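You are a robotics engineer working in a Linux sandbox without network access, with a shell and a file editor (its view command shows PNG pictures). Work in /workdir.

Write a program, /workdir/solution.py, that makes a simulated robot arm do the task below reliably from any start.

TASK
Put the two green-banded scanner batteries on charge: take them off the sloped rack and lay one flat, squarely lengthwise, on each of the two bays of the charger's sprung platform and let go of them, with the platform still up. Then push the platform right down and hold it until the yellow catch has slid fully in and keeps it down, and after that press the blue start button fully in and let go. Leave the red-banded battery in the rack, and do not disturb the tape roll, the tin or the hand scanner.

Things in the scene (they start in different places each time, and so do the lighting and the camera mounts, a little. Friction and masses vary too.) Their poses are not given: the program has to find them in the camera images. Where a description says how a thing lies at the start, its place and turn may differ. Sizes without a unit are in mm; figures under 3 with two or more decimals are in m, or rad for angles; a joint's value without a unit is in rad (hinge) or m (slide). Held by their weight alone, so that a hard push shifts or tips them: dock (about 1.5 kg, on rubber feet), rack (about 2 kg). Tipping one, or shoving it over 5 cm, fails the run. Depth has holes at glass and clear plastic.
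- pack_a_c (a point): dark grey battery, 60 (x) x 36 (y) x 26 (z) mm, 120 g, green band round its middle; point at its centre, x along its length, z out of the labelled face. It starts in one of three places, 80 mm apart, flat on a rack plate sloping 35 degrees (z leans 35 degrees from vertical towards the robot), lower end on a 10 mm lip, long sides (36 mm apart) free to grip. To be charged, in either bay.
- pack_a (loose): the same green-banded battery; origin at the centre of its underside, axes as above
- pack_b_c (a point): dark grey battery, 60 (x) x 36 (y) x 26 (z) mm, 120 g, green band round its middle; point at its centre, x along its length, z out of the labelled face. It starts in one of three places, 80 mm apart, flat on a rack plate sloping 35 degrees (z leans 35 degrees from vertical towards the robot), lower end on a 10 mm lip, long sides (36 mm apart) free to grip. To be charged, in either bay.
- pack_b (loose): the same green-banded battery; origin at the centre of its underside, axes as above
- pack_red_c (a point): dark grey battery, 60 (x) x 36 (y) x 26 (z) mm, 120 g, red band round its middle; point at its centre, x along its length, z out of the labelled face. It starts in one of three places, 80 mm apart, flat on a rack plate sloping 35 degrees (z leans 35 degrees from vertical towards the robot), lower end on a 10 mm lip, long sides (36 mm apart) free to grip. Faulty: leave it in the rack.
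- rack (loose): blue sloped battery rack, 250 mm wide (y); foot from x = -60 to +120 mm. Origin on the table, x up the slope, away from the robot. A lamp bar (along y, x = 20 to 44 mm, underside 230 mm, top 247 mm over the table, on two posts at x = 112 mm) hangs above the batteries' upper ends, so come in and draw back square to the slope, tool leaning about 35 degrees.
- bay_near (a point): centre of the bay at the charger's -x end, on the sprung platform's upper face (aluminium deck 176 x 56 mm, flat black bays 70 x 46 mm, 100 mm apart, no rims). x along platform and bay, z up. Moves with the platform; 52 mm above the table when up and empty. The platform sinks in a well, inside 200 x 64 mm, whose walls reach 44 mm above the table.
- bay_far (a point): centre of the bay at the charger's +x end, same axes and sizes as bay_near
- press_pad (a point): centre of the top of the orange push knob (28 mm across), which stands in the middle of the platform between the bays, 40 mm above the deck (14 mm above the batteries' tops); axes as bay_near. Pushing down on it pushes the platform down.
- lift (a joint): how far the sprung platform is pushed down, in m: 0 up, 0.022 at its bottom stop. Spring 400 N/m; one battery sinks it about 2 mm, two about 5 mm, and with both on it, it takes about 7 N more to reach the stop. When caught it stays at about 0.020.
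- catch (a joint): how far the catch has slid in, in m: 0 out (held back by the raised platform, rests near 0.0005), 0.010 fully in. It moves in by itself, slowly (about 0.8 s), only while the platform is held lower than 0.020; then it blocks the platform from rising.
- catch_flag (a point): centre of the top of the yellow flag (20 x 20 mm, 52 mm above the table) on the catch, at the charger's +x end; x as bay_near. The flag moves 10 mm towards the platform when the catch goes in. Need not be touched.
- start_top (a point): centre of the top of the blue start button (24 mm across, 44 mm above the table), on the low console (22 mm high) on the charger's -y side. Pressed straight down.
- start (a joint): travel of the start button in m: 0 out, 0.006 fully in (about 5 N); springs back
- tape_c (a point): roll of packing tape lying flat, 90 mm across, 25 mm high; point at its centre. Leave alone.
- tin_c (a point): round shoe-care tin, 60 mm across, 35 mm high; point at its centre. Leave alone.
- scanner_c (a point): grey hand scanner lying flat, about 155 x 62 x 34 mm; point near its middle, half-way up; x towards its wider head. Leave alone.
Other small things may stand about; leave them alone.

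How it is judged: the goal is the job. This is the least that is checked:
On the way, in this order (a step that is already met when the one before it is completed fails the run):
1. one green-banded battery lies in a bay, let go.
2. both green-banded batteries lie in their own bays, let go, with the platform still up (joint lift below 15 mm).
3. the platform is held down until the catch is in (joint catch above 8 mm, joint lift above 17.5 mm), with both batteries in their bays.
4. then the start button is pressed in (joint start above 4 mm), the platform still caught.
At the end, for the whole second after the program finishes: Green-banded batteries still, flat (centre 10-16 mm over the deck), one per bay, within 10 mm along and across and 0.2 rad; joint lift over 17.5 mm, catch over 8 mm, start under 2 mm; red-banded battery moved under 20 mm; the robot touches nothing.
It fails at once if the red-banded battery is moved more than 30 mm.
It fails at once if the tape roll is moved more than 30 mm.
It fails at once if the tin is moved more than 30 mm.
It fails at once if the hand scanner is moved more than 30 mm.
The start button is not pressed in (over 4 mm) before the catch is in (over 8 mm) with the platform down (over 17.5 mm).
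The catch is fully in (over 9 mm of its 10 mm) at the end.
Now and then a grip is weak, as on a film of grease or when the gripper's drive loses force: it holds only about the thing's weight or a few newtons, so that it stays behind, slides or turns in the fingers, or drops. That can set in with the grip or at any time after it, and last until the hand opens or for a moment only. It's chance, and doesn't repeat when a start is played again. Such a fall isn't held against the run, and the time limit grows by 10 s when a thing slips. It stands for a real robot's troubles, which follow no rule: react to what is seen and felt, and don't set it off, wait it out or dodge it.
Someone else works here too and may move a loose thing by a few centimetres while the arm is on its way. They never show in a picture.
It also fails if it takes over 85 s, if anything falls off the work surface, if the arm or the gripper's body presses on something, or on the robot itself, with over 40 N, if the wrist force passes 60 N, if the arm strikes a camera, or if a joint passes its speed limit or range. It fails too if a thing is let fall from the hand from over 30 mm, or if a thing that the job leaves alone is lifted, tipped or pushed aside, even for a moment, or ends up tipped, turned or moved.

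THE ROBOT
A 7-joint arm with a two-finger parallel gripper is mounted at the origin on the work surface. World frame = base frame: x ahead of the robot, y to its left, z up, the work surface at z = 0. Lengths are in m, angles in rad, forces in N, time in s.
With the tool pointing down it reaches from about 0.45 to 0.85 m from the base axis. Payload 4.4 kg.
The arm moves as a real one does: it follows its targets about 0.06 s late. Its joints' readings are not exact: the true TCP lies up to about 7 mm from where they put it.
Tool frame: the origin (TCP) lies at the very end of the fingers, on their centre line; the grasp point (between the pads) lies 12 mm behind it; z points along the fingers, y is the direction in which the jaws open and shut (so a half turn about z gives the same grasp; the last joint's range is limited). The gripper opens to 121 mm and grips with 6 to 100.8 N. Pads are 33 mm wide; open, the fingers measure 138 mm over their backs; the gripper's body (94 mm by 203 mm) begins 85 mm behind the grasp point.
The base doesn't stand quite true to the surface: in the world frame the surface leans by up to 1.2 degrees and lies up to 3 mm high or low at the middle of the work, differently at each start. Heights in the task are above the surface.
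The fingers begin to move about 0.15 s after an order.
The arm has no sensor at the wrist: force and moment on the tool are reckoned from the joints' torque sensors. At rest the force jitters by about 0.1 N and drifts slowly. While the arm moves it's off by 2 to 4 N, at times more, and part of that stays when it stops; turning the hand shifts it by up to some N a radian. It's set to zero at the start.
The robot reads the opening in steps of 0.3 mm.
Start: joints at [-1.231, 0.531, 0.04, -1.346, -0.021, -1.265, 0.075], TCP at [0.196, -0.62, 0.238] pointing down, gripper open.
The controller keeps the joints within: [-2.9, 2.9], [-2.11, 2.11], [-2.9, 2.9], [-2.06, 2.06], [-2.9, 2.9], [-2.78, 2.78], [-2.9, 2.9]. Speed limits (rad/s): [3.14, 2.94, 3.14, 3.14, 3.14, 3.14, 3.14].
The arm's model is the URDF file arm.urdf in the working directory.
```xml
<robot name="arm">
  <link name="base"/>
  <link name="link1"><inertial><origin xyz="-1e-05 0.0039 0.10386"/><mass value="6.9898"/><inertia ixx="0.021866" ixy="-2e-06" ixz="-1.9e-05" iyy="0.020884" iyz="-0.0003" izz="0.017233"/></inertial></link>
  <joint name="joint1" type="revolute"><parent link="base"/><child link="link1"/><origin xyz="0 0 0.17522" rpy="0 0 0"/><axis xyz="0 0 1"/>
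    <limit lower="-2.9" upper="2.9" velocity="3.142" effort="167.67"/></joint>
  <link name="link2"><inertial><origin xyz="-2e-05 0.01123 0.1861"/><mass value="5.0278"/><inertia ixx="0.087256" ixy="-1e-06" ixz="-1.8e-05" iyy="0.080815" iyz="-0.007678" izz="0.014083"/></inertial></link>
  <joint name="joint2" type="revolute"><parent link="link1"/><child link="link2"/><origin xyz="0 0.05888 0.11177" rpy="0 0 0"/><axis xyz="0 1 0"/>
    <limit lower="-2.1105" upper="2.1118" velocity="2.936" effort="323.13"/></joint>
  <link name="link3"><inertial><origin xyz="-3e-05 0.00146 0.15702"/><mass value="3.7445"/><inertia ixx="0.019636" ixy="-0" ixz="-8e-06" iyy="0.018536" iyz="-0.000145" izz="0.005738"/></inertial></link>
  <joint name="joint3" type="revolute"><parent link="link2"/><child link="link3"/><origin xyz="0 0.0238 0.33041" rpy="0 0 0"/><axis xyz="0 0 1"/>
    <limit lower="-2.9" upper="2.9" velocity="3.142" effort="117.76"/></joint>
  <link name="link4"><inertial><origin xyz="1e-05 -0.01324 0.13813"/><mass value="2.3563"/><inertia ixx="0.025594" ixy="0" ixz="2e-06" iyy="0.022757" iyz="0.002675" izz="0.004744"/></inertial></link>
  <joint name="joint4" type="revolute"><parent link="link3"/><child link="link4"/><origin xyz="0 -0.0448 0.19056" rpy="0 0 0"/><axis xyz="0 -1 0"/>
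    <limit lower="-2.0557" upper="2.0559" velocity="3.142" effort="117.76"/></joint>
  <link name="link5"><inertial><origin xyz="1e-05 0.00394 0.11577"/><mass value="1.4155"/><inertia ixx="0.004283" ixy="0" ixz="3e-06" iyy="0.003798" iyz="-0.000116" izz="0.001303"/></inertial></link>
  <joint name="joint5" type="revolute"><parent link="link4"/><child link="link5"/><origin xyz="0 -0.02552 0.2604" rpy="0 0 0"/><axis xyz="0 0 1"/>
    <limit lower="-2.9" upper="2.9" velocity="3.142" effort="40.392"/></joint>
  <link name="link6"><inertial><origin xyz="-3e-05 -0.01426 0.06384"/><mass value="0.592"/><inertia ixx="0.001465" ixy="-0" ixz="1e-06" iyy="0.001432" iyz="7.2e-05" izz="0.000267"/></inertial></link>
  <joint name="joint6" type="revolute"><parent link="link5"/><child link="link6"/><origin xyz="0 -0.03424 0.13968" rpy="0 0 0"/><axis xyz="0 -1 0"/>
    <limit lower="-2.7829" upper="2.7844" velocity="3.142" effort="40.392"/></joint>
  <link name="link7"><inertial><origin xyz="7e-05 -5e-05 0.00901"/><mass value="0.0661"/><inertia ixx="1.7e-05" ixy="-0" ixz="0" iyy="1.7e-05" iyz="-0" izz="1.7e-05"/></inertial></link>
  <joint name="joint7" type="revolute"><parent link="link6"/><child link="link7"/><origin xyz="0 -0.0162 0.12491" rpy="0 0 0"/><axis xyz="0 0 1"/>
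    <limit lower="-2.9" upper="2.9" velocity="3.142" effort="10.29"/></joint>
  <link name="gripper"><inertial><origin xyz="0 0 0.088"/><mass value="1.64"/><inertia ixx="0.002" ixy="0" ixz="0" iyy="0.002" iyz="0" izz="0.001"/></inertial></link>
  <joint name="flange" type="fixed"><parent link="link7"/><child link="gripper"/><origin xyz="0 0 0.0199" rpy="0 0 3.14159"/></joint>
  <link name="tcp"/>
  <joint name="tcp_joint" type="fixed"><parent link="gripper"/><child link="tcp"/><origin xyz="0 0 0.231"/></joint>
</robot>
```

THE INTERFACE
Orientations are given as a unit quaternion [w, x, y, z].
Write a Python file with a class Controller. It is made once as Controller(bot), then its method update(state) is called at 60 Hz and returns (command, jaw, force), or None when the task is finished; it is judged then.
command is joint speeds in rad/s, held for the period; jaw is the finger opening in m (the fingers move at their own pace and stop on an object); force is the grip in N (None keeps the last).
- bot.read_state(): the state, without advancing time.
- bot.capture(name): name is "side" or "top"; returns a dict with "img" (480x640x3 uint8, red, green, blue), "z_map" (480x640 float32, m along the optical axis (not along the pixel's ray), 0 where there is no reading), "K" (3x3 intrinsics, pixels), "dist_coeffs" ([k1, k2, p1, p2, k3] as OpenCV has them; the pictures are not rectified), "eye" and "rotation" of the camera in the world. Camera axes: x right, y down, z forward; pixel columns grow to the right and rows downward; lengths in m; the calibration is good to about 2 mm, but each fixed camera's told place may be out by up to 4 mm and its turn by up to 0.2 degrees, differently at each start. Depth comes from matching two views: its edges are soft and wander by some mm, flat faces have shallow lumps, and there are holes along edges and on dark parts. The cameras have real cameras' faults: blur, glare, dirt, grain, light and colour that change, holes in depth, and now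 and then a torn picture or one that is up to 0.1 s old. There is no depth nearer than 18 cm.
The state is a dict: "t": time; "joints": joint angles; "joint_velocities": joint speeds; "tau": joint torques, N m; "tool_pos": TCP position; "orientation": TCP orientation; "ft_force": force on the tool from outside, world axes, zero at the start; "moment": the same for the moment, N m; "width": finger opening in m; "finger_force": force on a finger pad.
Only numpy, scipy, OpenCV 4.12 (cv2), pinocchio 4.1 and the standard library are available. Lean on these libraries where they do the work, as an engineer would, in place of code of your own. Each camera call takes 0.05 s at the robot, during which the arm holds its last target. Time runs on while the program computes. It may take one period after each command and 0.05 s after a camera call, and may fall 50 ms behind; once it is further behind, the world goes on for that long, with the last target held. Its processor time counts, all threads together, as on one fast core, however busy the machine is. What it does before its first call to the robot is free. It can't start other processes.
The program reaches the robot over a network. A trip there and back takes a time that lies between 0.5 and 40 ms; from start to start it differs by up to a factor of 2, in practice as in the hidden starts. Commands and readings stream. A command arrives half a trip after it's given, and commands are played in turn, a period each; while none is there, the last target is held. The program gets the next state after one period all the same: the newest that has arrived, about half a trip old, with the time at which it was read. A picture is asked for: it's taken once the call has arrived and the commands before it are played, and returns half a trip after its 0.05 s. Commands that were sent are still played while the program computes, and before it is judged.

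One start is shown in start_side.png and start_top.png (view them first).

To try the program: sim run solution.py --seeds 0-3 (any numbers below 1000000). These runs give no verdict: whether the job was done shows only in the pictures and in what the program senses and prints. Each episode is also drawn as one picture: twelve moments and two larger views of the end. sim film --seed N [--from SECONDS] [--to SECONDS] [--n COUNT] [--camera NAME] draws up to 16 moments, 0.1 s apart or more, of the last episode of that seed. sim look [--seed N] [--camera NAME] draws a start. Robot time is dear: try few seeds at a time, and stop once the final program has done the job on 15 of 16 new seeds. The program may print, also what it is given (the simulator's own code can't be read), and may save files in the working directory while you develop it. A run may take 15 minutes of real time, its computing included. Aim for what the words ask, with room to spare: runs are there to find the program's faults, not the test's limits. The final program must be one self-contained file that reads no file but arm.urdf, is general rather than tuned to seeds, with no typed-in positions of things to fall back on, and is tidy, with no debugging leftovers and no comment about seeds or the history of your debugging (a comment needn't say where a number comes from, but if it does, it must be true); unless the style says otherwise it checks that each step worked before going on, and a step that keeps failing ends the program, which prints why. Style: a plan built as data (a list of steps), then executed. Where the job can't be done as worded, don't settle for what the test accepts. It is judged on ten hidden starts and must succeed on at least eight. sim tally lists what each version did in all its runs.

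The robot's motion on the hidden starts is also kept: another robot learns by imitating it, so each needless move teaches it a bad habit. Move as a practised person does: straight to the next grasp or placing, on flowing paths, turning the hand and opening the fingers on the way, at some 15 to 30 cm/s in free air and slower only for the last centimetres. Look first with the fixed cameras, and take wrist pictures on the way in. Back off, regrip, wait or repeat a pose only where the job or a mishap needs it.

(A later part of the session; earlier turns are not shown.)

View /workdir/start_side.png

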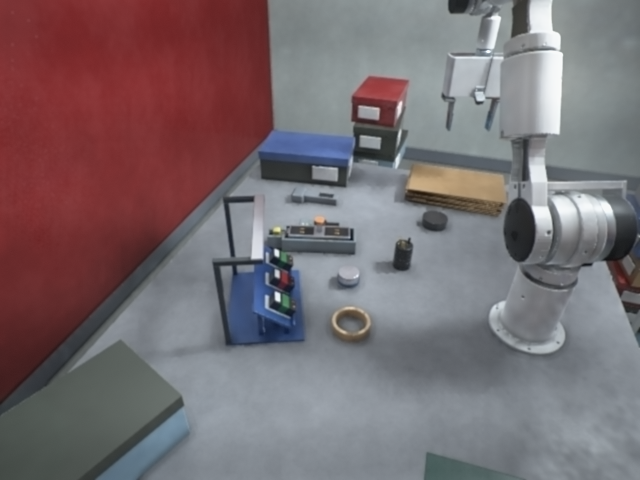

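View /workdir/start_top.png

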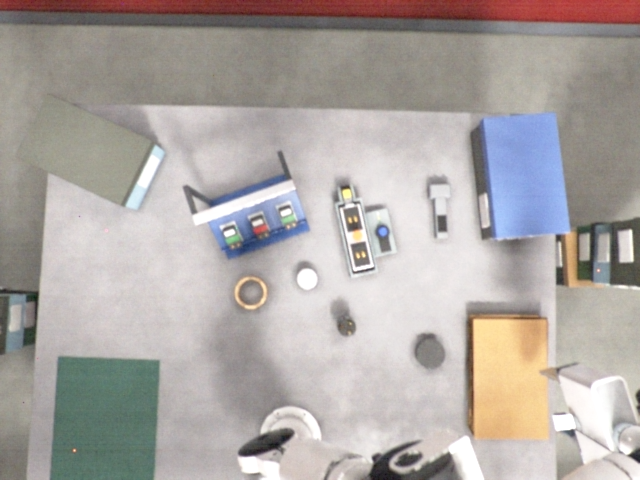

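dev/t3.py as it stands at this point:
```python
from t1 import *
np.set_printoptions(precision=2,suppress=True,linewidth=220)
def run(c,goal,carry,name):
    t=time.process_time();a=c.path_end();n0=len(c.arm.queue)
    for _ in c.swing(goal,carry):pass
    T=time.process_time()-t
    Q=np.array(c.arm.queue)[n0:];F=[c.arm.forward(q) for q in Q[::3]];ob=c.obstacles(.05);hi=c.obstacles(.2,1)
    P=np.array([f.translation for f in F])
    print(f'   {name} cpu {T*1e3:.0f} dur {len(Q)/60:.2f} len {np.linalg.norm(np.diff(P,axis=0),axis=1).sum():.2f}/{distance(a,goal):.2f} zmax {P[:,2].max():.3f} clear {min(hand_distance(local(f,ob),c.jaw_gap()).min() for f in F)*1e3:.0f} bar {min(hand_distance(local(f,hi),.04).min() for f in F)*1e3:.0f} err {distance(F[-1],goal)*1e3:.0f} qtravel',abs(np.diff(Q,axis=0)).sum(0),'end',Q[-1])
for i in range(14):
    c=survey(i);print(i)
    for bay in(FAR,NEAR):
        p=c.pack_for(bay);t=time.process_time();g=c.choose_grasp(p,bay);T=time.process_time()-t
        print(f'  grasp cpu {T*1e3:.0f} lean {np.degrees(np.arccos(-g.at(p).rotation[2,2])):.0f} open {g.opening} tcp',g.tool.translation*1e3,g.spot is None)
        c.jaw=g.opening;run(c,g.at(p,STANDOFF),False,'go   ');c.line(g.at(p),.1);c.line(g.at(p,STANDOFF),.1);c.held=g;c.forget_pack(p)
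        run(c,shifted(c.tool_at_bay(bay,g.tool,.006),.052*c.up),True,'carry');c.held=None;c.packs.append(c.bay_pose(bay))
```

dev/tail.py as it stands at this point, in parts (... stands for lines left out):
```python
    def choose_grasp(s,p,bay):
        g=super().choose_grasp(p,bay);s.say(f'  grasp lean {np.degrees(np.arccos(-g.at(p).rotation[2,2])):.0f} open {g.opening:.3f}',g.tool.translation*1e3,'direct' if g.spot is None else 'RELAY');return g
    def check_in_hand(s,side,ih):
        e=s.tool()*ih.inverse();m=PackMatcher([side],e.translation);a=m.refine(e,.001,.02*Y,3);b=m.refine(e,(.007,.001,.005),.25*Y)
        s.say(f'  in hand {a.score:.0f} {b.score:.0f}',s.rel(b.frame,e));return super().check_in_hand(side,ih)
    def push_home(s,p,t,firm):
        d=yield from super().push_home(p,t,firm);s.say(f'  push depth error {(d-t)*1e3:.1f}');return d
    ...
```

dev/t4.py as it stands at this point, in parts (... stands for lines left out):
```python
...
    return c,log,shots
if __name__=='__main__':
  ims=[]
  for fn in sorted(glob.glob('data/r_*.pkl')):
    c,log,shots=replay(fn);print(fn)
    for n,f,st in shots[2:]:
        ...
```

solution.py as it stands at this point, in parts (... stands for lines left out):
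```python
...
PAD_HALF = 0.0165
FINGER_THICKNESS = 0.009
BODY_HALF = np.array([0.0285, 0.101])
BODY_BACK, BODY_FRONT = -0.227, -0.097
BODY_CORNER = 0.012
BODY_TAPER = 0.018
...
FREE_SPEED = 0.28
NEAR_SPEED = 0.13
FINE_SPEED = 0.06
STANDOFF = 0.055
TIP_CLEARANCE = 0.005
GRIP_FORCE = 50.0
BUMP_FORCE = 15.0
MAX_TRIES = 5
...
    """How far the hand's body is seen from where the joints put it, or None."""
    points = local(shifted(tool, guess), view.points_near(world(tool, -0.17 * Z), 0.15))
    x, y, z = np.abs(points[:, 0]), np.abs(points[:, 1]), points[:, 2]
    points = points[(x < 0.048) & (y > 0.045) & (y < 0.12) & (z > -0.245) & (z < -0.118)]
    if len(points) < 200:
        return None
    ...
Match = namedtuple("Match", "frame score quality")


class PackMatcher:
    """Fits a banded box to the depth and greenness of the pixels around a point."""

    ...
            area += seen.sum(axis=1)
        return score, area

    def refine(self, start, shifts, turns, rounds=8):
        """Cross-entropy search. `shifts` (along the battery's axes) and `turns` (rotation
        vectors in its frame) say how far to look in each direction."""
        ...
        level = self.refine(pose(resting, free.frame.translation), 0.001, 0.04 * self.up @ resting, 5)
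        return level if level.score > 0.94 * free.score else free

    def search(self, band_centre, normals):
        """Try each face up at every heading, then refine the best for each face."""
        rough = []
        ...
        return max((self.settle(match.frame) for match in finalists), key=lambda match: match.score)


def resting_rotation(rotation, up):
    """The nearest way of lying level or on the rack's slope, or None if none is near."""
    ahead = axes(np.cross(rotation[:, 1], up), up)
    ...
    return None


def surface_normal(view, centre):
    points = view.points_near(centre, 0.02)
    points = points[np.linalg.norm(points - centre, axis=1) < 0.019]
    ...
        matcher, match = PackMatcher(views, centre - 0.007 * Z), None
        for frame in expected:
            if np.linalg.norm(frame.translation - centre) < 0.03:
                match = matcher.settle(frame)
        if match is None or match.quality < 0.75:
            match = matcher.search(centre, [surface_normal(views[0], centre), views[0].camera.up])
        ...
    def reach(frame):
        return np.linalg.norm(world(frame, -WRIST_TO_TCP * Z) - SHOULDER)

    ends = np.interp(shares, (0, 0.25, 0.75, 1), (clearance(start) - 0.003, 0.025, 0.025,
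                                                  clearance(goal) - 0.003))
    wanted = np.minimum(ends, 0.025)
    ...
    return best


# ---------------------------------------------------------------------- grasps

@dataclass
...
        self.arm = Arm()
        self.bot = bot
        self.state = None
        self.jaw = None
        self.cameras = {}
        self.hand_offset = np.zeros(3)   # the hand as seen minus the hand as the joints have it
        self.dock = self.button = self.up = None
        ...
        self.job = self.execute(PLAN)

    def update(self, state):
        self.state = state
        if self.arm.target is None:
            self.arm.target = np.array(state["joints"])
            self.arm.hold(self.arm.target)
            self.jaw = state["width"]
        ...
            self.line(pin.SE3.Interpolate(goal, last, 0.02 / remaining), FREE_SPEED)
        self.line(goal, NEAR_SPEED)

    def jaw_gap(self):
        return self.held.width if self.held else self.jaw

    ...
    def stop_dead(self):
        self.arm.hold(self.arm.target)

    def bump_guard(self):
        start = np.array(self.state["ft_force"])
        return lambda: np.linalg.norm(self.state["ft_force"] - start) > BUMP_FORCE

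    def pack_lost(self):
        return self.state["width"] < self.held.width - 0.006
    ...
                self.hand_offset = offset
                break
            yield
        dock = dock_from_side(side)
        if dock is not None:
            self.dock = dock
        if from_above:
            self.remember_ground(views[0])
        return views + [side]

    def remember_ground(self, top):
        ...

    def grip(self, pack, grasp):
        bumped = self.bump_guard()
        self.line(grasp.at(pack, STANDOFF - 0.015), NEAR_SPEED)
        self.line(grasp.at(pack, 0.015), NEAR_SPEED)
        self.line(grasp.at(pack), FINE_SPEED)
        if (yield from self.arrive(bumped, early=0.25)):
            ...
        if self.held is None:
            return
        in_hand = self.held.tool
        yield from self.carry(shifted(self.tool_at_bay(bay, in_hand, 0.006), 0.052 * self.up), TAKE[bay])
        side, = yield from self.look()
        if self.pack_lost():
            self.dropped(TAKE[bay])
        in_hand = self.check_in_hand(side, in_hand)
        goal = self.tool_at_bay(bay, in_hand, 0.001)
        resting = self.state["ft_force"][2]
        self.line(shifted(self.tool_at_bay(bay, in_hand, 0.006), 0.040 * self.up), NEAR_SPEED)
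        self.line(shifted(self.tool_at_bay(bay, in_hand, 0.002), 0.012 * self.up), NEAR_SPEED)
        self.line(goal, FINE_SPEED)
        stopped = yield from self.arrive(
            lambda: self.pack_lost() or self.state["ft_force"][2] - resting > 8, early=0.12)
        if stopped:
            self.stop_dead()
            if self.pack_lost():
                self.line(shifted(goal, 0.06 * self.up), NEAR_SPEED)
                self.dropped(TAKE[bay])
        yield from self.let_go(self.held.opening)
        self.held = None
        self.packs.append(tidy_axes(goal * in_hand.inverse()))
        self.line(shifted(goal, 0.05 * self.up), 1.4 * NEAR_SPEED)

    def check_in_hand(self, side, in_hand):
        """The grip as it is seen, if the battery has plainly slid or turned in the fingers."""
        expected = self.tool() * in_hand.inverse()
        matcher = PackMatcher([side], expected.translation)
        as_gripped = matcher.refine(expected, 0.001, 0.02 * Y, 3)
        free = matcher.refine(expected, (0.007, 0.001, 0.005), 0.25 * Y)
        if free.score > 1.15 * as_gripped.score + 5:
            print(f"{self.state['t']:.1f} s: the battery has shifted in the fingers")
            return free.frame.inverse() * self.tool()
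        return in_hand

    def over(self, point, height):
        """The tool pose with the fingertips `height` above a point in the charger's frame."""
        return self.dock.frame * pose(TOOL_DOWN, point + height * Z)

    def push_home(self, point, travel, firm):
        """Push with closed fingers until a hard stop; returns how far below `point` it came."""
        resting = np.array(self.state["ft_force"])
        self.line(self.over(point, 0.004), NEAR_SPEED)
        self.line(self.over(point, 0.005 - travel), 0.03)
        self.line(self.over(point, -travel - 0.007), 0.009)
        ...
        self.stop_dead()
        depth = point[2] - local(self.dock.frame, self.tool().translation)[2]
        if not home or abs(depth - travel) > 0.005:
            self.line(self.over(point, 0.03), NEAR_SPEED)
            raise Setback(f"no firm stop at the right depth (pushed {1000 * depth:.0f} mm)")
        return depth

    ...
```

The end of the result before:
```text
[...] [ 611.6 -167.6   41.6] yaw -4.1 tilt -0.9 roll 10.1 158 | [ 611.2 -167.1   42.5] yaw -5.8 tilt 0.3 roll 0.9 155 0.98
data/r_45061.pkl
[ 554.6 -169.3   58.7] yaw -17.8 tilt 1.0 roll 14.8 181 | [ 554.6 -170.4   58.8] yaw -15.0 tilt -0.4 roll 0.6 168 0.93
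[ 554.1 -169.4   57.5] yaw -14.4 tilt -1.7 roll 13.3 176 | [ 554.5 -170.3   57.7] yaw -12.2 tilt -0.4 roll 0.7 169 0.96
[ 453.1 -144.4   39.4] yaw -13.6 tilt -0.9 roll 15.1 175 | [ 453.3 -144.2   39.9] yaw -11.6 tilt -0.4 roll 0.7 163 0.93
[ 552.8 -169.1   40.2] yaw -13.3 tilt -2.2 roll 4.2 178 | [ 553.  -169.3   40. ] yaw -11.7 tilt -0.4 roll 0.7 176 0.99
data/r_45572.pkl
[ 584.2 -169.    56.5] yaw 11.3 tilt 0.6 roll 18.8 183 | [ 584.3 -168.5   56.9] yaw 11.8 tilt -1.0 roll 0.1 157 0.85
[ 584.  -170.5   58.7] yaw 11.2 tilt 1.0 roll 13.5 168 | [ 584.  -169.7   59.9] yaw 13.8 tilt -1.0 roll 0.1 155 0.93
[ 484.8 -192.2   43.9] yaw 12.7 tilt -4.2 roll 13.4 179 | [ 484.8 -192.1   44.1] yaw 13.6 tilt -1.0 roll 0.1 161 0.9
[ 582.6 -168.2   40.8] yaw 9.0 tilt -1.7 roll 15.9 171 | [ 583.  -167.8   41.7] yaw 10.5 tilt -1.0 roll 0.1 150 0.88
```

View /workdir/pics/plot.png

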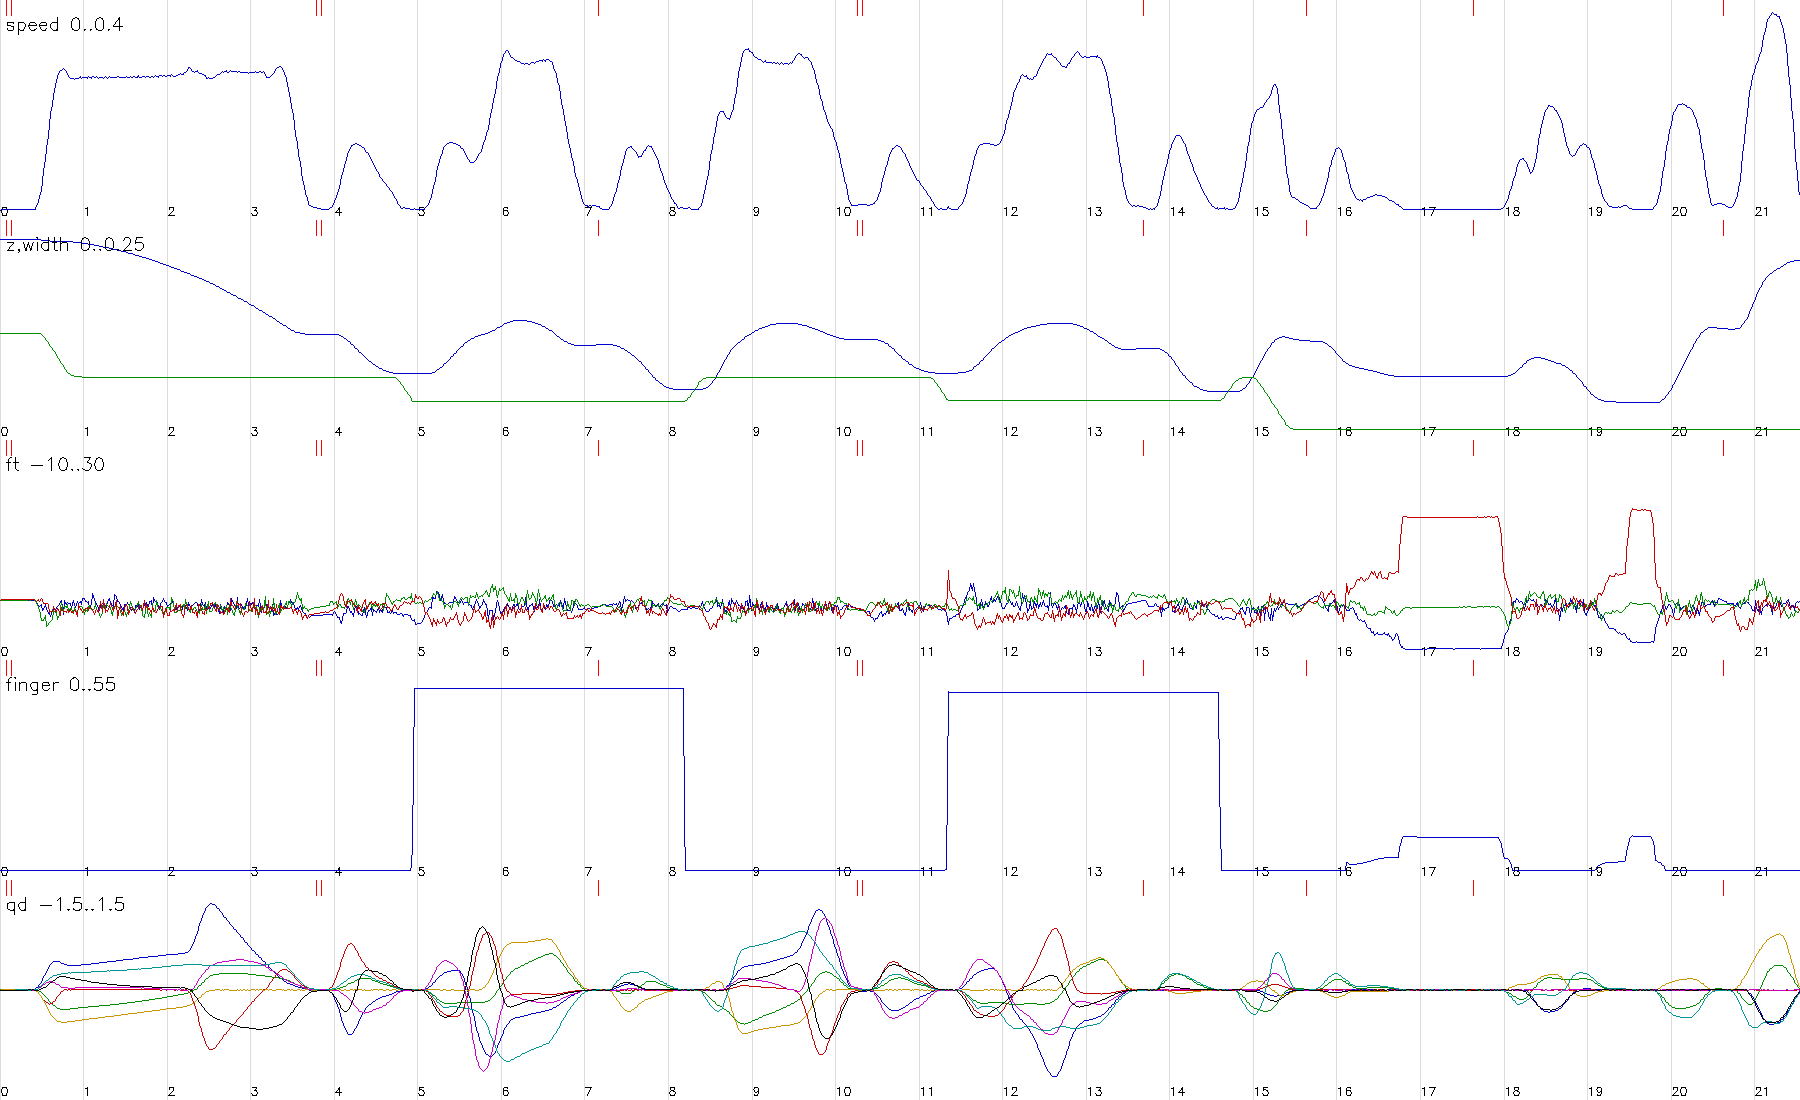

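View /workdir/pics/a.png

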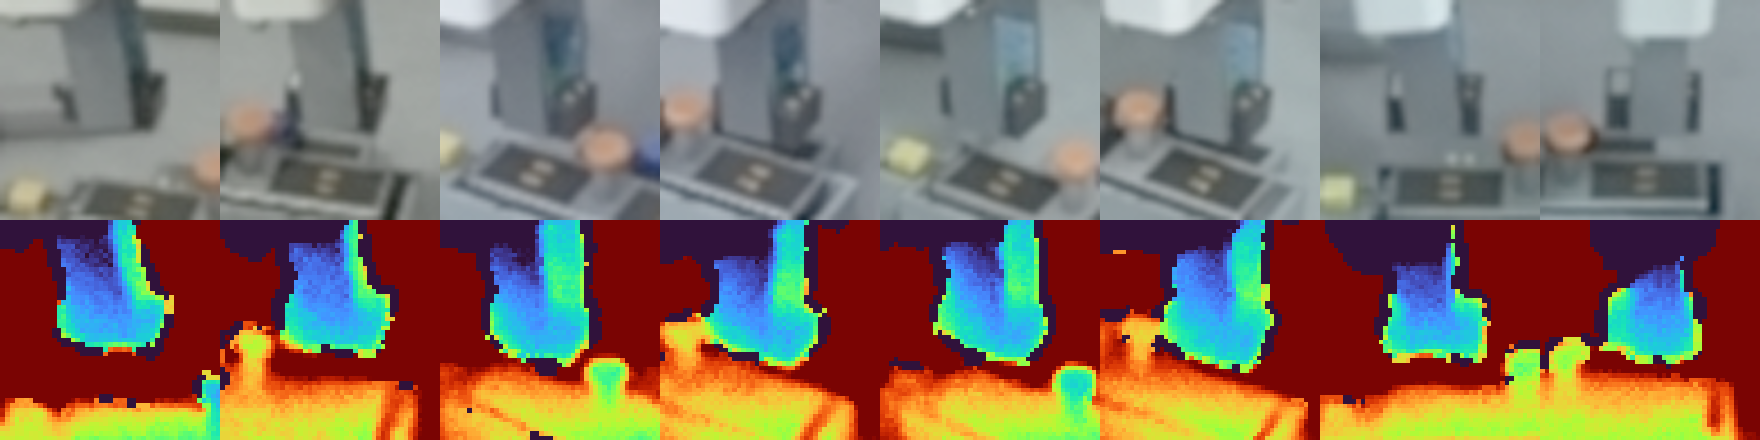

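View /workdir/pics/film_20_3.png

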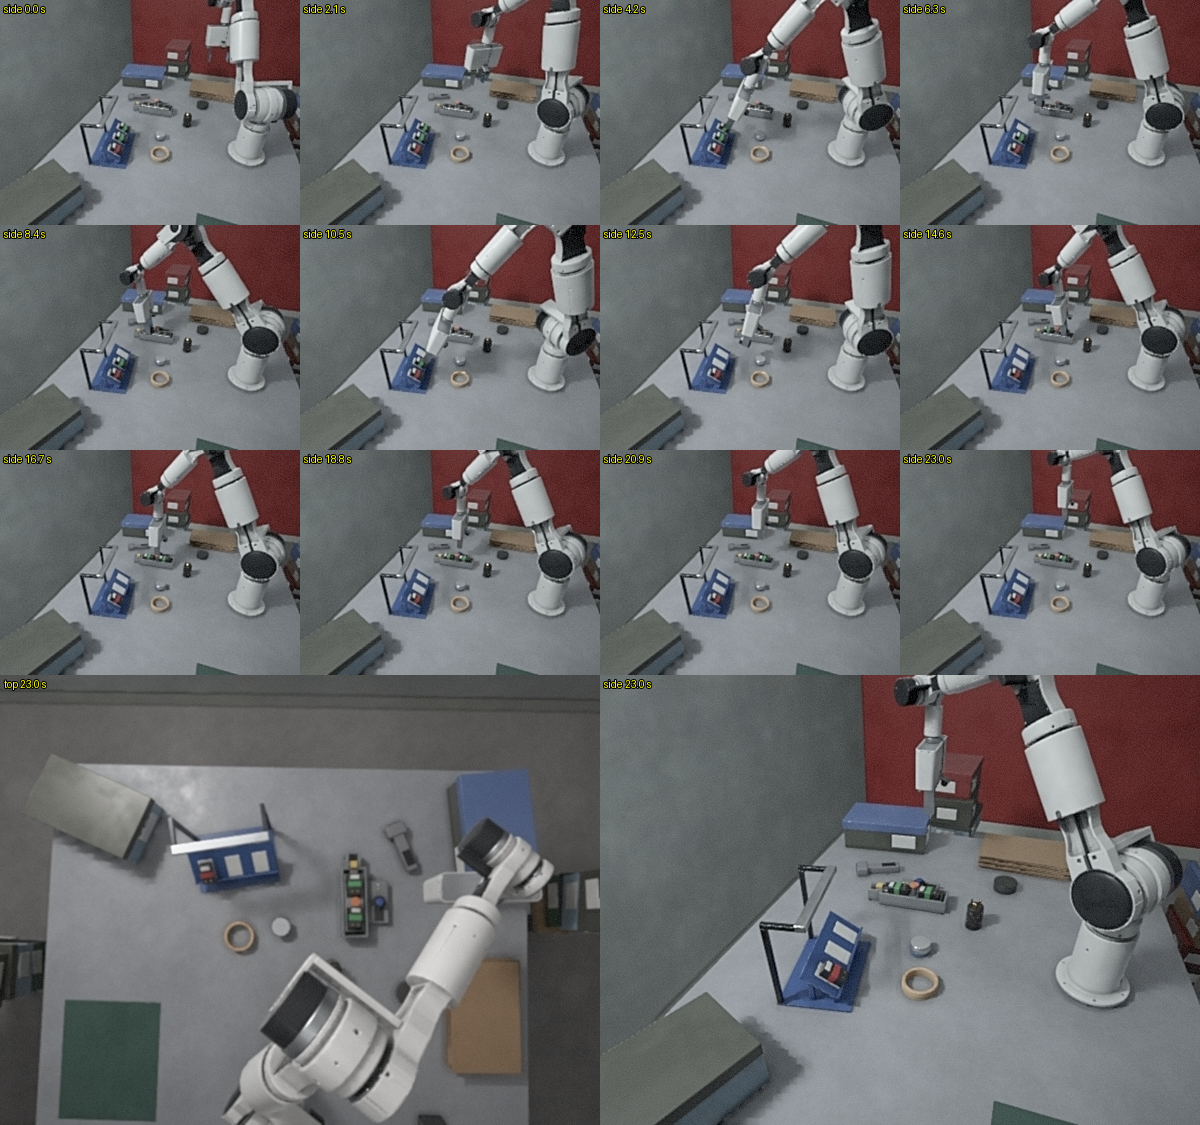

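```bash
cd /workdir; python3 - <<'E'
s=open('solution.py').read()
def rep(a,b,n=1):
    global s
    assert s.count(a)>=1,a
    s=s.replace(a,b)
rep("BODY_BACK, BODY_FRONT = -0.227","BODY_BACK, BODY_FRONT = -0.231")
rep("(z > -0.245) & (z < -0.118)","(z > -0.25) & (z < -0.12)")
a=s.index('class PackMatcher:');b=s.index('    def refine(self')
s=s[:a]+'''def cast_rays(eye, rays, centres, rotations, half):
    """Rays (3 x m) against n boxes: how fully each hits, at what depth, and where along x."""
    into_box = rotations.transpose(2, 0, 1).astype(np.float32, order="C")
    origin = (into_box * (eye - centres).astype(np.float32)).sum(axis=2, keepdims=True)
    direction = (into_box.reshape(-1, 3) @ rays).reshape(3, len(centres), -1) + 1e-9
    middle, reach = -origin / direction, np.float32(half)[:, None, None] / np.abs(direction)
    enter, leave = (middle - reach).max(axis=0), (middle + reach).min(axis=0)
    return (0.5 + (leave - enter) / 0.008).clip(0, 1), enter, origin[0] + enter * direction[0]


class Matcher:
    """Searches for the battery pose that a subclass's `scores` likes best."""

    def refine(self, start, shifts, turns, rounds=8):
        """Cross-entropy search. `shifts` (along the battery's axes) and `turns` (rotation
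        vectors in its frame) say how far to look in each direction."""
        random, turns = np.random.default_rng(0), np.atleast_2d(turns)
        mean, spread = np.zeros(3 + len(turns)), np.ones(3 + len(turns))

        def poses(trials):
            return (start.translation + (trials[:, :3] * shifts) @ start.rotation.T,
                    start.rotation @ Rotation.from_rotvec(trials[:, 3:] @ turns).as_matrix())

        for _ in range(rounds):
            steps = random.normal(size=(16, len(mean))) * spread
            trials = mean + np.vstack([steps, -steps])
            best = trials[np.argsort(-self.scores(*poses(trials))[0])[:7]]
            mean, spread = best.mean(axis=0), 0.55 * spread + 0.45 * best.std(axis=0)
        centre, rotation = poses(mean[None])
        (score,), (area,) = self.scores(centre, rotation)
        return Match(pose(rotation[0], centre[0]), score, score / max(area, 1))


class HeldMatcher(Matcher):
    """Fits the outline of a battery to what sticks out of the fingers."""

    def __init__(self, view, tool, width, knob):
        self.eye = view.camera.eye
        window = view.camera.window(tool.translation, 0.055)
        rays = np.ascontiguousarray(view.camera.rays[window].reshape(-1, 3).T)
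        points, depth = view.points[window].reshape(-1, 3), view.depth[window].ravel()
        fingers = cast_rays(self.eye, rays, world(tool, -0.05 * Z)[None], tool.rotation[None],
                            (PAD_HALF + 0.002, width / 2 + FINGER_THICKNESS, 0.052))[0][0] > 0
        in_hand = box_distance(local(tool, points), (-0.055, -0.03, -0.045), (0.055, 0.03, 0.04)) < 0
        behind = depth > (tool.translation - self.eye) @ view.camera.rotation[:, 2]
        keep = (in_hand | behind) & ~fingers & (np.linalg.norm(points - knob, axis=1) > 0.022)
        self.rays, self.vote = rays[:, keep], np.where(in_hand[keep], 1.0, -1.0)

    def scores(self, centres, rotations):
        cover = cast_rays(self.eye, self.rays, centres, rotations, PACK_HALF + 0.002)[0]
        return cover @ self.vote, cover.sum(axis=1)


class PackMatcher(Matcher):
    """Fits a banded box to the depth and greenness of the pixels around a point."""

    RADIUS = 0.046

    def __init__(self, views, centre):
        self.up = views[0].camera.up
        self.patches = []
        for view in views:
            window = view.camera.window(centre, self.RADIUS)
            depth = view.depth[window]
            chequer = np.indices(depth.shape).sum(axis=0) % 2 == 0
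            rays, depth = view.camera.rays[window][chequer], depth[chequer]
            green = view.tint(GREEN, window)[chequer]
            off_centre = np.linalg.norm(np.cross(rays, centre - view.camera.eye), axis=1)
            keep = (depth > 0) & (off_centre < self.RADIUS * np.linalg.norm(rays, axis=1))
            if keep.sum() > 20:
                level = max(0.7 * np.sort(green[keep])[-8], 0.15)
                self.patches.append((view.camera.eye, np.ascontiguousarray(rays[keep].T),
                                     depth[keep], np.minimum(green[keep] / level, 1)))

    def scores(self, centres, rotations):
        """For each pose: how well it explains the pixels, and how many it should be seen in."""
        score, area = np.zeros(len(centres)), np.zeros(len(centres))
        for eye, rays, depth, green in self.patches:
            cover, enter, along = cast_rays(eye, rays, centres, rotations, PACK_HALF)
            gap = depth - enter
            seen = cover * (2 + gap / 0.006).clip(0, 1)
            band = (0.5 + (BAND_HALF - np.abs(along)) / 0.003).clip(0, 1)
            shape = 1 / (1 + (gap / 0.004) ** 2) - 0.7 * ((gap - 0.004) / 0.010).clip(0, 1)
            score += (cover * shape).sum(axis=1) + (seen * band) @ (3 * green - 1.5)
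            area += seen.sum(axis=1)
        return score, area

    def refine_resting(self, start):
        """Refine a pose as lying level, or square on the rack's slope; None if it is near neither."""
        rotation = tidy_axes(start).rotation
        level = axes(np.cross(rotation[:, 1], self.up), self.up)
        for resting in (level, level @ pin.exp3(-RACK_SLOPE * Y)):
            roll, pitch, _ = np.abs(pin.log3(resting.T @ rotation))
            if roll < 0.4 and pitch < 0.2:
                return self.refine(pose(resting, start.translation), 0.003, 0.08 * self.up @ resting)
        return None

    def settle(self, start):
        """Refine a pose. Soft depth edges make a box look tilted, so a resting pose is favoured."""
        free = self.refine(start, 0.003, 0.08 * np.eye(3))
        resting = self.refine_resting(free.frame)
        if resting is not None and resting.score > 0.82 * free.score:
            return resting._replace(score=max(resting.score, free.score))
        return free

'''+s[s.index('    def search(self'):]
a=s.index('def resting_rotation');b=s.index('def surface_normal');s=s[:a]+s[b:]
rep("match = matcher.settle(frame)","match = matcher.refine_resting(frame)")
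a=s.index('    def check_in_hand');b=s.index('    def over(self')
s=s[:a]+'''    def check_in_hand(self, side, in_hand):
        """The grip as it is seen, if the battery has plainly slid or turned in the fingers."""
        tool = self.tool()
        matcher = HeldMatcher(side, tool, self.held.width, world(self.dock.frame, 0.085 * Z))
        as_gripped = matcher.refine(tool * in_hand.inverse(), (0.001, 0.001, 0.001), 0.03 * Y, 3)
        free = matcher.refine(as_gripped.frame, (0.007, 0.001, 0.005), 0.3 * Y)
        if free.score > as_gripped.score + 25:
            print(f"{self.state['t']:.1f} s: the battery has shifted in the fingers")
            return free.frame.inverse() * tool
        return in_hand

'''+s[b:]
rep('''        dock = dock_from_side(side)
        if dock is not None:
            self.dock = dock
        if from_above:
''','''        dock = dock_from_side(side)
        if dock is not None:
            self.dock = dock
        if from_above:
            self.dock.frame = dock_from_above(views[0]) or self.dock.frame
''')
# swing planner
a=s.index('    ends = np.interp(shares');b=s.index('# ---------------------------------------------------------------------- grasps')
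s=s[:a]+'''    def tapered(middle, measure, slack):
        first, last = (min(measure(frame) - slack, middle) for frame in (start, goal))
        return np.interp(shares, (0, 0.3, 0.7, 1), (first, middle, middle, last))

    wanted_gap = tapered(0.025, clearance, 0.003)
    easy_reach = tapered(NEAREST_WRIST, reach, 0.005)
    scale = min(np.linalg.norm(travel) / 0.25, 1.0)
    options = sorted((0.1 * (rise + abs(bow) + 0.02 * (timing != 1)), rise, bow, timing)
                     for rise in (0.025, 0.05, 0.09)
                     for bow in (0, 0.025, -0.025, 0.05, -0.05, 0.09, -0.08, 0.13)
                     for timing in (1.0, 1.6, 0.6))
    best, least = None, np.inf
    for detour, rise, bow, timing in options:
        if detour >= least:
            break
        path = [pose(pin.exp3(s ** timing * turn) @ start.rotation,
                     start.translation + s * travel + b * scale * (rise * Z + bow * outward))
                for s, b in zip(shares, bulge)]
        reaches = np.array([reach(frame) for frame in path])
        cost = (detour + 0.25 * max((easy_reach - reaches).max(), 0)
                + 0.7 * max(easy_reach.min() - reaches.min(), 0))
        crowding = 0.0
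        for frame, gap in zip(path[1:-1], wanted_gap[1:-1]):
            if cost + crowding >= least:
                break
            crowding = max(crowding, 2 * (gap - clearance(frame)))
        if cost + crowding < least:
            best, least = path[1:], cost + crowding
    return best


'''+s[b:]
a=s.index('        goal = self.tool_at_bay(bay, in_hand, 0.001)');b=s.index('        yield from self.let_go(self.held.opening)')
s=s[:a]+'''        goal = self.tool_at_bay(bay, in_hand, 0.001)
        yield from self.line_up(shifted(self.tool_at_bay(bay, in_hand, 0.006), 0.047 * self.up))
        resting = self.force()[2]
        self.line(shifted(self.tool_at_bay(bay, in_hand, 0.002), 0.012 * self.up), NEAR_SPEED)
        self.line(goal, FINE_SPEED)
        if (yield from self.arrive(lambda: self.pack_lost() or self.force()[2] - resting > 7, 0.12)):
            self.stop_dead()
            if self.pack_lost() or distance(self.tool(), goal) > 0.012:
                self.line(shifted(goal, HOVER * self.up), NEAR_SPEED)
                if self.pack_lost():
                    self.dropped(TAKE[bay])
                raise Setback("the battery met something above the deck")
'''+s[b:]
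rep("0.006), 0.052 * self.up), TAKE[bay])","0.006), HOVER * self.up), TAKE[bay])")
rep("STANDOFF = 0.055\n","STANDOFF = 0.055\nHOVER = 0.054\n")
rep('''    def jaw_gap(self):''','''    def line_up(self, entry):
        """Queue a move to the start of a straight way in; a large correction is not cut short."""
        off = distance(entry, self.path_end()) > 0.016
        self.line(entry, NEAR_SPEED)
        if off:
            yield from self.arrive(early=0.2)

    def jaw_gap(self):''')
rep('''        self.line(grasp.at(pack, STANDOFF - 0.015), NEAR_SPEED)
''','''        yield from self.line_up(grasp.at(pack, STANDOFF - 0.010))
''')
rep('''    def bump_guard(self):
        start = np.array(self.state["ft_force"])
        return lambda: np.linalg.norm(self.state["ft_force"] - start) > BUMP_FORCE
''','''    def force(self):
        return np.mean(self.forces, axis=0)

    def bump_guard(self):
        start = self.force()
        return lambda: np.linalg.norm(self.force() - start) > BUMP_FORCE
''')
rep('''        self.state = state
        if self.arm''','''        self.state = state
        self.forces.append(state["ft_force"])
        if self.arm''')
rep('''        self.jaw = None
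''','''        self.forces = deque(maxlen=3)
        self.jaw = None
''')
rep('''        resting = np.array(self.state["ft_force"])
''','''        resting = self.force()
''')
rep('''            self.line(self.over(point, 0.03), NEAR_SPEED)
''','''            self.line(shifted(self.path_end(), (depth + 0.03) * self.up), NEAR_SPEED)
            yield from self.arrive()
            yield from self.look()
''')
open('solution.py','w').write(s)
t=open('dev/tail.py').read()
a=t.index("        e=s.tool()*ih");b=t.index("        s.say(f'  in hand")
t=t[:a]+"        e=s.tool()*ih.inverse();m=HeldMatcher(side,s.tool(),.036,world(s.dock.frame,.085*Z));a=m.refine(e,.001,.03*Y,3);b=m.refine(a.frame,(.007,.001,.005),.3*Y)\n"+t[b:]
open('dev/tail.py','w').write(t)
E
cat > dev/t5.py <<'E'
from t4 import *
for fn in sorted(glob.glob('data/r_*.pkl')):
    c,log,shots=replay(fn);print(fn)
    for n,f,st in shots[2:]:
        if n=='side' and 30e-3<st['width']<40e-3:
            v=View(c.cameras[n],f);T=c.arm.forward(st['joints']);off=locate_hand(v,T,np.zeros(3));T=shifted(T,off);d=dock_from_side(v).frame
            lean=np.arccos(-T.rotation[2,2]);R=axes(T.rotation[:,0],c.up);e=pose(R,T.translation+(.008-.0165*np.sin(lean))*c.up)
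            m=HeldMatcher(v,T,.036,world(d,.085*Z));out=[]
            for dx,dz,p in((0,0,0),(.008,0,0),(-.008,0,0),(0,.007,0),(0,0,.4),(0,0,-.4)):
                a=m.refine(e*pose(pin.exp3(p*Y),(dx,0,dz)),.001,.03*Y,3);b=m.refine(a.frame,(.007,.001,.005),.3*Y);r=e.inverse()*b.frame
                out.append(f'{b.score-a.score:.0f}:{r.translation[[0,2]]*1e3}{np.degrees(pin.log3(r.rotation)[1]):.0f}')
            print(round(b.score),*out,sep='   ')
E
export OMP_NUM_THREADS=1; python3 dev/t5.py; python3 dev/t3.py | grep -v "^[0-9]" | cut -c1-130 | head -60
```

```text
data/r_43341.pkl
30   3:[2.9 5.1]-6   9:[3.4 4.3]-6   53:[2.9 4.7]-5   1:[2.6 6. ]-6   15:[3.3 4.4]-6   16:[3.2 4.5]-5
62   8:[4.1 3.5]0   4:[4.8 3.4]0   72:[4.5 3.9]0   2:[4.3 5. ]-0   25:[4.4 3.9]-0   34:[4.2 3.6]-0
data/r_44045.pkl
15   15:[5.9 5.6]-12   2:[6.7 4.2]-8   59:[5.4 6.4]-12   4:[5.1 6.7]-10   17:[6.2 5.5]-11   18:[5.8 5.4]-11
30   14:[5.3 5.8]2   4:[6.1 4.6]2   65:[4.7 6.6]1   2:[4.7 6.6]2   9:[5.8 4.9]1   17:[5.6 5.2]1
data/r_45061.pkl
30   15:[5.3 5.7]-2   3:[5.6 5.3]-2   75:[5.1 6.2]-2   2:[4.3 6.8]-1   19:[5.6 5.4]-1   29:[5.1 6.1]-1
47   2:[3.6 3.2]-2   1:[4.4 2. ]-2   61:[3.5 3.5]-3   1:[2.6 5.7]-4   20:[3.7 2.8]-1   14:[4.  3.5]-3
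data/r_45572.pkl
68   -3:[-0.2  1.4]-4   39:[-0.6  1.5]-4   23:[-0.5  1.4]-4   2:[-0.7  3.1]-5   27:[-1.4  0.9]-3   10:[-0.8  1.4]-5
74   2:[2.6 4.6]-2   17:[2.4 3.7]-2   54:[2.8 4.7]-3   0:[2.6 5.1]-2   24:[2.4 3.9]-2   15:[2.7 4. ]-3
  grasp cpu 40 lean 29 open 0.066 tcp [ 0.    0.   -6.56] True
   go    cpu 76 dur 3.07 len 0.81/0.81 zmax 0.238 clear 37 bar 87 err 0 qtravel [1.25 0.45 0.23 0.67 0.29 1.06 0.69] end [ 0.03  0
   carry cpu 28 dur 0.93 len 0.21/0.21 zmax 0.130 clear 30 bar 87 err 2 qtravel [0.21 0.25 0.15 0.51 0.29 0.86 0.19] end [-0.18  0
  grasp cpu 30 lean 34 open 0.066 tcp [ 0.  0. -8.] True
   go    cpu 40 dur 1.38 len 0.36/0.36 zmax 0.133 clear 32 bar 96 err 2 qtravel [0.9  0.4  0.4  0.5  0.65 1.02 0.75] end [ 0.73  0
   carry cpu 52 dur 1.88 len 0.41/0.41 zmax 0.132 clear 26 bar 98 err 2 qtravel [1.02 0.27 0.39 0.15 0.68 0.77 1.08] end [-0.3   0
  grasp cpu 29 lean 30 open 0.066 tcp [ 0.    0.   -6.56] True
   go    cpu 97 dur 3.70 len 0.95/0.93 zmax 0.238 clear 37 bar 89 err 4 qtravel [1.75 0.5  0.43 0.67 0.49 1.09 0.86] end [ 0.53  0
   carry cpu 34 dur 1.37 len 0.39/0.39 zmax 0.137 clear 37 bar 89 err 0 qtravel [0.76 0.32 0.23 0.41 0.45 0.84 0.42] end [-0.24  0
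  grasp cpu 37 lean 30 open 0.066 tcp [ 0.    0.   -6.56] True
   go    cpu 33 dur 1.68 len 0.45/0.46 zmax 0.138 clear 33 bar 89 err 2 qtravel [1.02 0.38 0.31 0.4  0.34 0.87 0.28] end [ 0.79  0
   carry cpu 27 dur 1.90 len 0.45/0.45 zmax 0.137 clear 28 bar 89 err 4 qtravel [1.02 0.25 0.29 0.1  0.55 0.73 0.81] end [-0.24  0
  grasp cpu 58 lean 26 open 0.066 tcp [ 0.    0.   -5.13] True
   go    cpu 89 dur 3.10 len 0.80/0.80 zmax 0.238 clear 41 bar 82 err 4 qtravel [1.57 0.48 0.38 0.67 0.52 0.97 0.84] end [ 0.35  0
   carry cpu 25 dur 1.27 len 0.30/0.30 zmax 0.140 clear 39 bar 73 err 0 qtravel [0.6  0.41 0.33 0.62 0.53 0.89 0.44] end [-0.27  0
  grasp cpu 53 lean 26 open 0.066 tcp [ 0.    0.   -5.13] True
   go    cpu 34 dur 1.35 len 0.37/0.37 zmax 0.141 clear 37 bar 70 err 4 qtravel [0.86 0.43 0.38 0.61 0.49 0.91 0.52] end [ 0.59  0
   carry cpu 56 dur 1.68 len 0.40/0.39 zmax 0.163 clear 32 bar 77 err 2 qtravel [0.91 0.41 0.37 0.31 0.46 0.75 0.47] end [-0.33  0
  grasp cpu 29 lean 31 open 0.066 tcp [ 0.    0.   -6.56] True
   go    cpu 79 dur 3.50 len 0.93/0.92 zmax 0.238 clear 37 bar 85 err 4 qtravel [1.95 0.56 0.52 0.67 0.51 1.12 0.81] end [ 0.73  0
   carry cpu 23 dur 1.38 len 0.36/0.36 zmax 0.136 clear 37 bar 60 err 2 qtravel [0.93 0.39 0.38 0.51 0.56 0.91 0.55] end [-0.21  0
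  grasp cpu 30 lean 31 open 0.066 tcp [ 0.    0.   -6.56] True
   go    cpu 21 dur 1.68 len 0.44/0.44 zmax 0.138 clear 35 bar 58 err 2 qtravel [1.06 0.4  0.36 0.5  0.29 0.93 0.38] end [ 0.86  0
   carry cpu 28 dur 1.68 len 0.42/0.43 zmax 0.137 clear 35 bar 81 err 2 qtravel [1.06 0.34 0.35 0.19 0.19 0.77 0.36] end [-0.21  0
  grasp cpu 23 lean 25 open 0.066 tcp [ 0.    0.   -5.13] True
   go    cpu 28 dur 3.07 len 0.81/0.81 zmax 0.238 clear 35 bar 78 err 0 qtravel [1.66 0.55 0.4  0.67 0.26 1.   0.48] end [ 0.44  0
   carry cpu 15 dur 1.00 len 0.24/0.24 zmax 0.138 clear 30 bar 44 err 4 qtravel [0.63 0.37 0.26 0.6  0.27 0.93 0.48] end [-0.21  0
  grasp cpu 17 lean 35 open 0.066 tcp [ 0.  0. -8.] True
   go    cpu 18 dur 1.73 len 0.40/0.40 zmax 0.139 clear 35 bar 40 err 2 qtravel [1.21 0.54 0.58 0.59 0.54 1.14 0.64] end [ 1.01  0
   carry cpu 20 dur 1.78 len 0.41/0.41 zmax 0.137 clear 28 bar 92 err 2 qtravel [1.25 0.37 0.56 0.11 0.55 0.74 1.05] end [-0.26  0
  grasp cpu 31 lean 34 open 0.066 tcp [ 0.  0. -8.] True
   go    cpu 91 dur 3.10 len 0.86/0.86 zmax 0.238 clear 39 bar 92 err 4 qtravel [1.41 0.46 0.27 0.67 0.44 1.2  0.82] end [ 0.19  0
   carry cpu 27 dur 1.42 len 0.31/0.31 zmax 0.134 clear 36 bar 92 err 0 qtravel [0.46 0.28 0.12 0.54 0.41 0.94 0.37] end [-0.28  0
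  grasp cpu 32 lean 34 open 0.066 tcp [ 0.  0. -8.] True
   go    cpu 40 dur 1.68 len 0.46/0.46 zmax 0.134 clear 33 bar 95 err 2 qtravel [1.   0.38 0.33 0.53 0.25 0.98 0.41] end [ 0.72  0
   carry cpu 39 dur 1.68 len 0.45/0.46 zmax 0.133 clear 35 bar 97 err 2 qtravel [1.01 0.34 0.31 0.23 0.23 0.82 0.42] end [-0.3   0
  grasp cpu 31 lean 21 open 0.066 tcp [ 0.    0.   -3.73] True
   go    cpu 59 dur 3.55 len 0.96/0.93 zmax 0.238 clear 37 bar 71 err 4 qtravel [1.89 0.47 0.37 0.67 0.34 0.88 0.4 ] end [ 0.67  0
   carry cpu 23 dur 1.38 len 0.34/0.34 zmax 0.146 clear 41 bar 57 err 2 qtravel [0.76 0.41 0.23 0.61 0.22 0.89 0.21] end [-0.11  0
  grasp cpu 53 lean 21 open 0.066 tcp [ 0.    0.   -3.73] True
   go    cpu 29 dur 1.70 len 0.41/0.42 zmax 0.145 clear 35 bar 55 err 4 qtravel [1.01 0.43 0.29 0.6  0.23 0.91 0.28] end [ 0.9   0
   carry cpu 33 dur 1.53 len 0.39/0.39 zmax 0.144 clear 36 bar 73 err 2 qtravel [0.99 0.33 0.28 0.27 0.14 0.74 0.19] end [-0.1   0
  grasp cpu 38 lean 29 open 0.066 tcp [ 0.    0.   -6.56] True
   go    cpu 74 dur 3.10 len 0.84/0.84 zmax 0.238 clear 39 bar 92 err 4 qtravel [1.33 0.43 0.24 0.67 0.41 1.03 0.86] end [ 0.11  0
   carry cpu 22 dur 1.03 len 0.25/0.24 zmax 0.141 clear 37 bar 91 err 2 qtravel [0.29 0.23 0.14 0.38 0.38 0.8  0.42] end [-0.18  0
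  grasp cpu 34 lean 29 open 0.066 tcp [ 0.    0.   -6.56] True
   go    cpu 27 dur 1.37 len 0.38/0.38 zmax 0.142 clear 36 bar 87 err 0 qtravel [0.88 0.33 0.3  0.38 0.33 0.85 0.35] end [ 0.7   0
   carry cpu 42 dur 1.68 len 0.41/0.40 zmax 0.166 clear 31 bar 89 err 2 qtravel [0.9  0.37 0.28 0.08 0.23 0.71 0.21] end [-0.2   0
  grasp cpu 20 lean 30 open 0.066 tcp [ 0.    0.   -6.56] True
   go    cpu 38 dur 3.10 len 0.86/0.86 zmax 0.238 clear 39 bar 94 err 4 qtravel [1.31 0.44 0.25 0.67 0.35 1.06 0.82] end [ 0.09  0
   carry cpu 14 dur 0.93 len 0.20/0.20 zmax 0.131 clear 39 bar 93 err 2 qtravel [0.14 0.16 0.16 0.27 0.33 0.75 0.31] end [-0.03  0
  grasp cpu 21 lean 30 open 0.066 tcp [ 0.    0.   -6.56] True
   go    cpu 11 dur 1.10 len 0.25/0.26 zmax 0.136 clear 38 bar 90 err 4 qtravel [0.38 0.21 0.16 0.26 0.43 0.77 0.3 ] end [ 0.36  0
   carry cpu 37 dur 1.42 len 0.38/0.32 zmax 0.200 clear 38 bar 89 err 0 qtravel [0.43 0.38 0.2  0.13 0.41 0.71 0.35] end [-0.02  0
  grasp cpu 68 lean 24 open 0.066 tcp [ 0.    0.   -5.13] True
   go    cpu 111 dur 3.20 len 0.89/0.87 zmax 0.238 clear 39 bar 84 err 4 qtravel [1.62 0.48 0.43 0.67 0.58 0.9  0.84] end [ 0.4   
   carry cpu 25 dur 1.40 len 0.37/0.37 zmax 0.131 clear 43 bar 83 err 4 qtravel [0.62 0.42 0.33 0.62 0.6  0.84 0.4 ] end [-0.23  0
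  grasp cpu 62 lean 19 open 0.066 tcp [ 0.    0.   -3.73] True
   go    cpu 31 dur 1.68 len 0.44/0.45 zmax 0.132 clear 39 bar 73 err 2 qtravel [0.84 0.42 0.25 0.61 0.31 0.79 0.27] end [ 0.61  0
   carry cpu 34 dur 1.68 len 0.46/0.46 zmax 0.132 clear 31 bar 74 err 2 qtravel [0.87 0.36 0.25 0.39 0.34 0.73 0.22] end [-0.27  0
```

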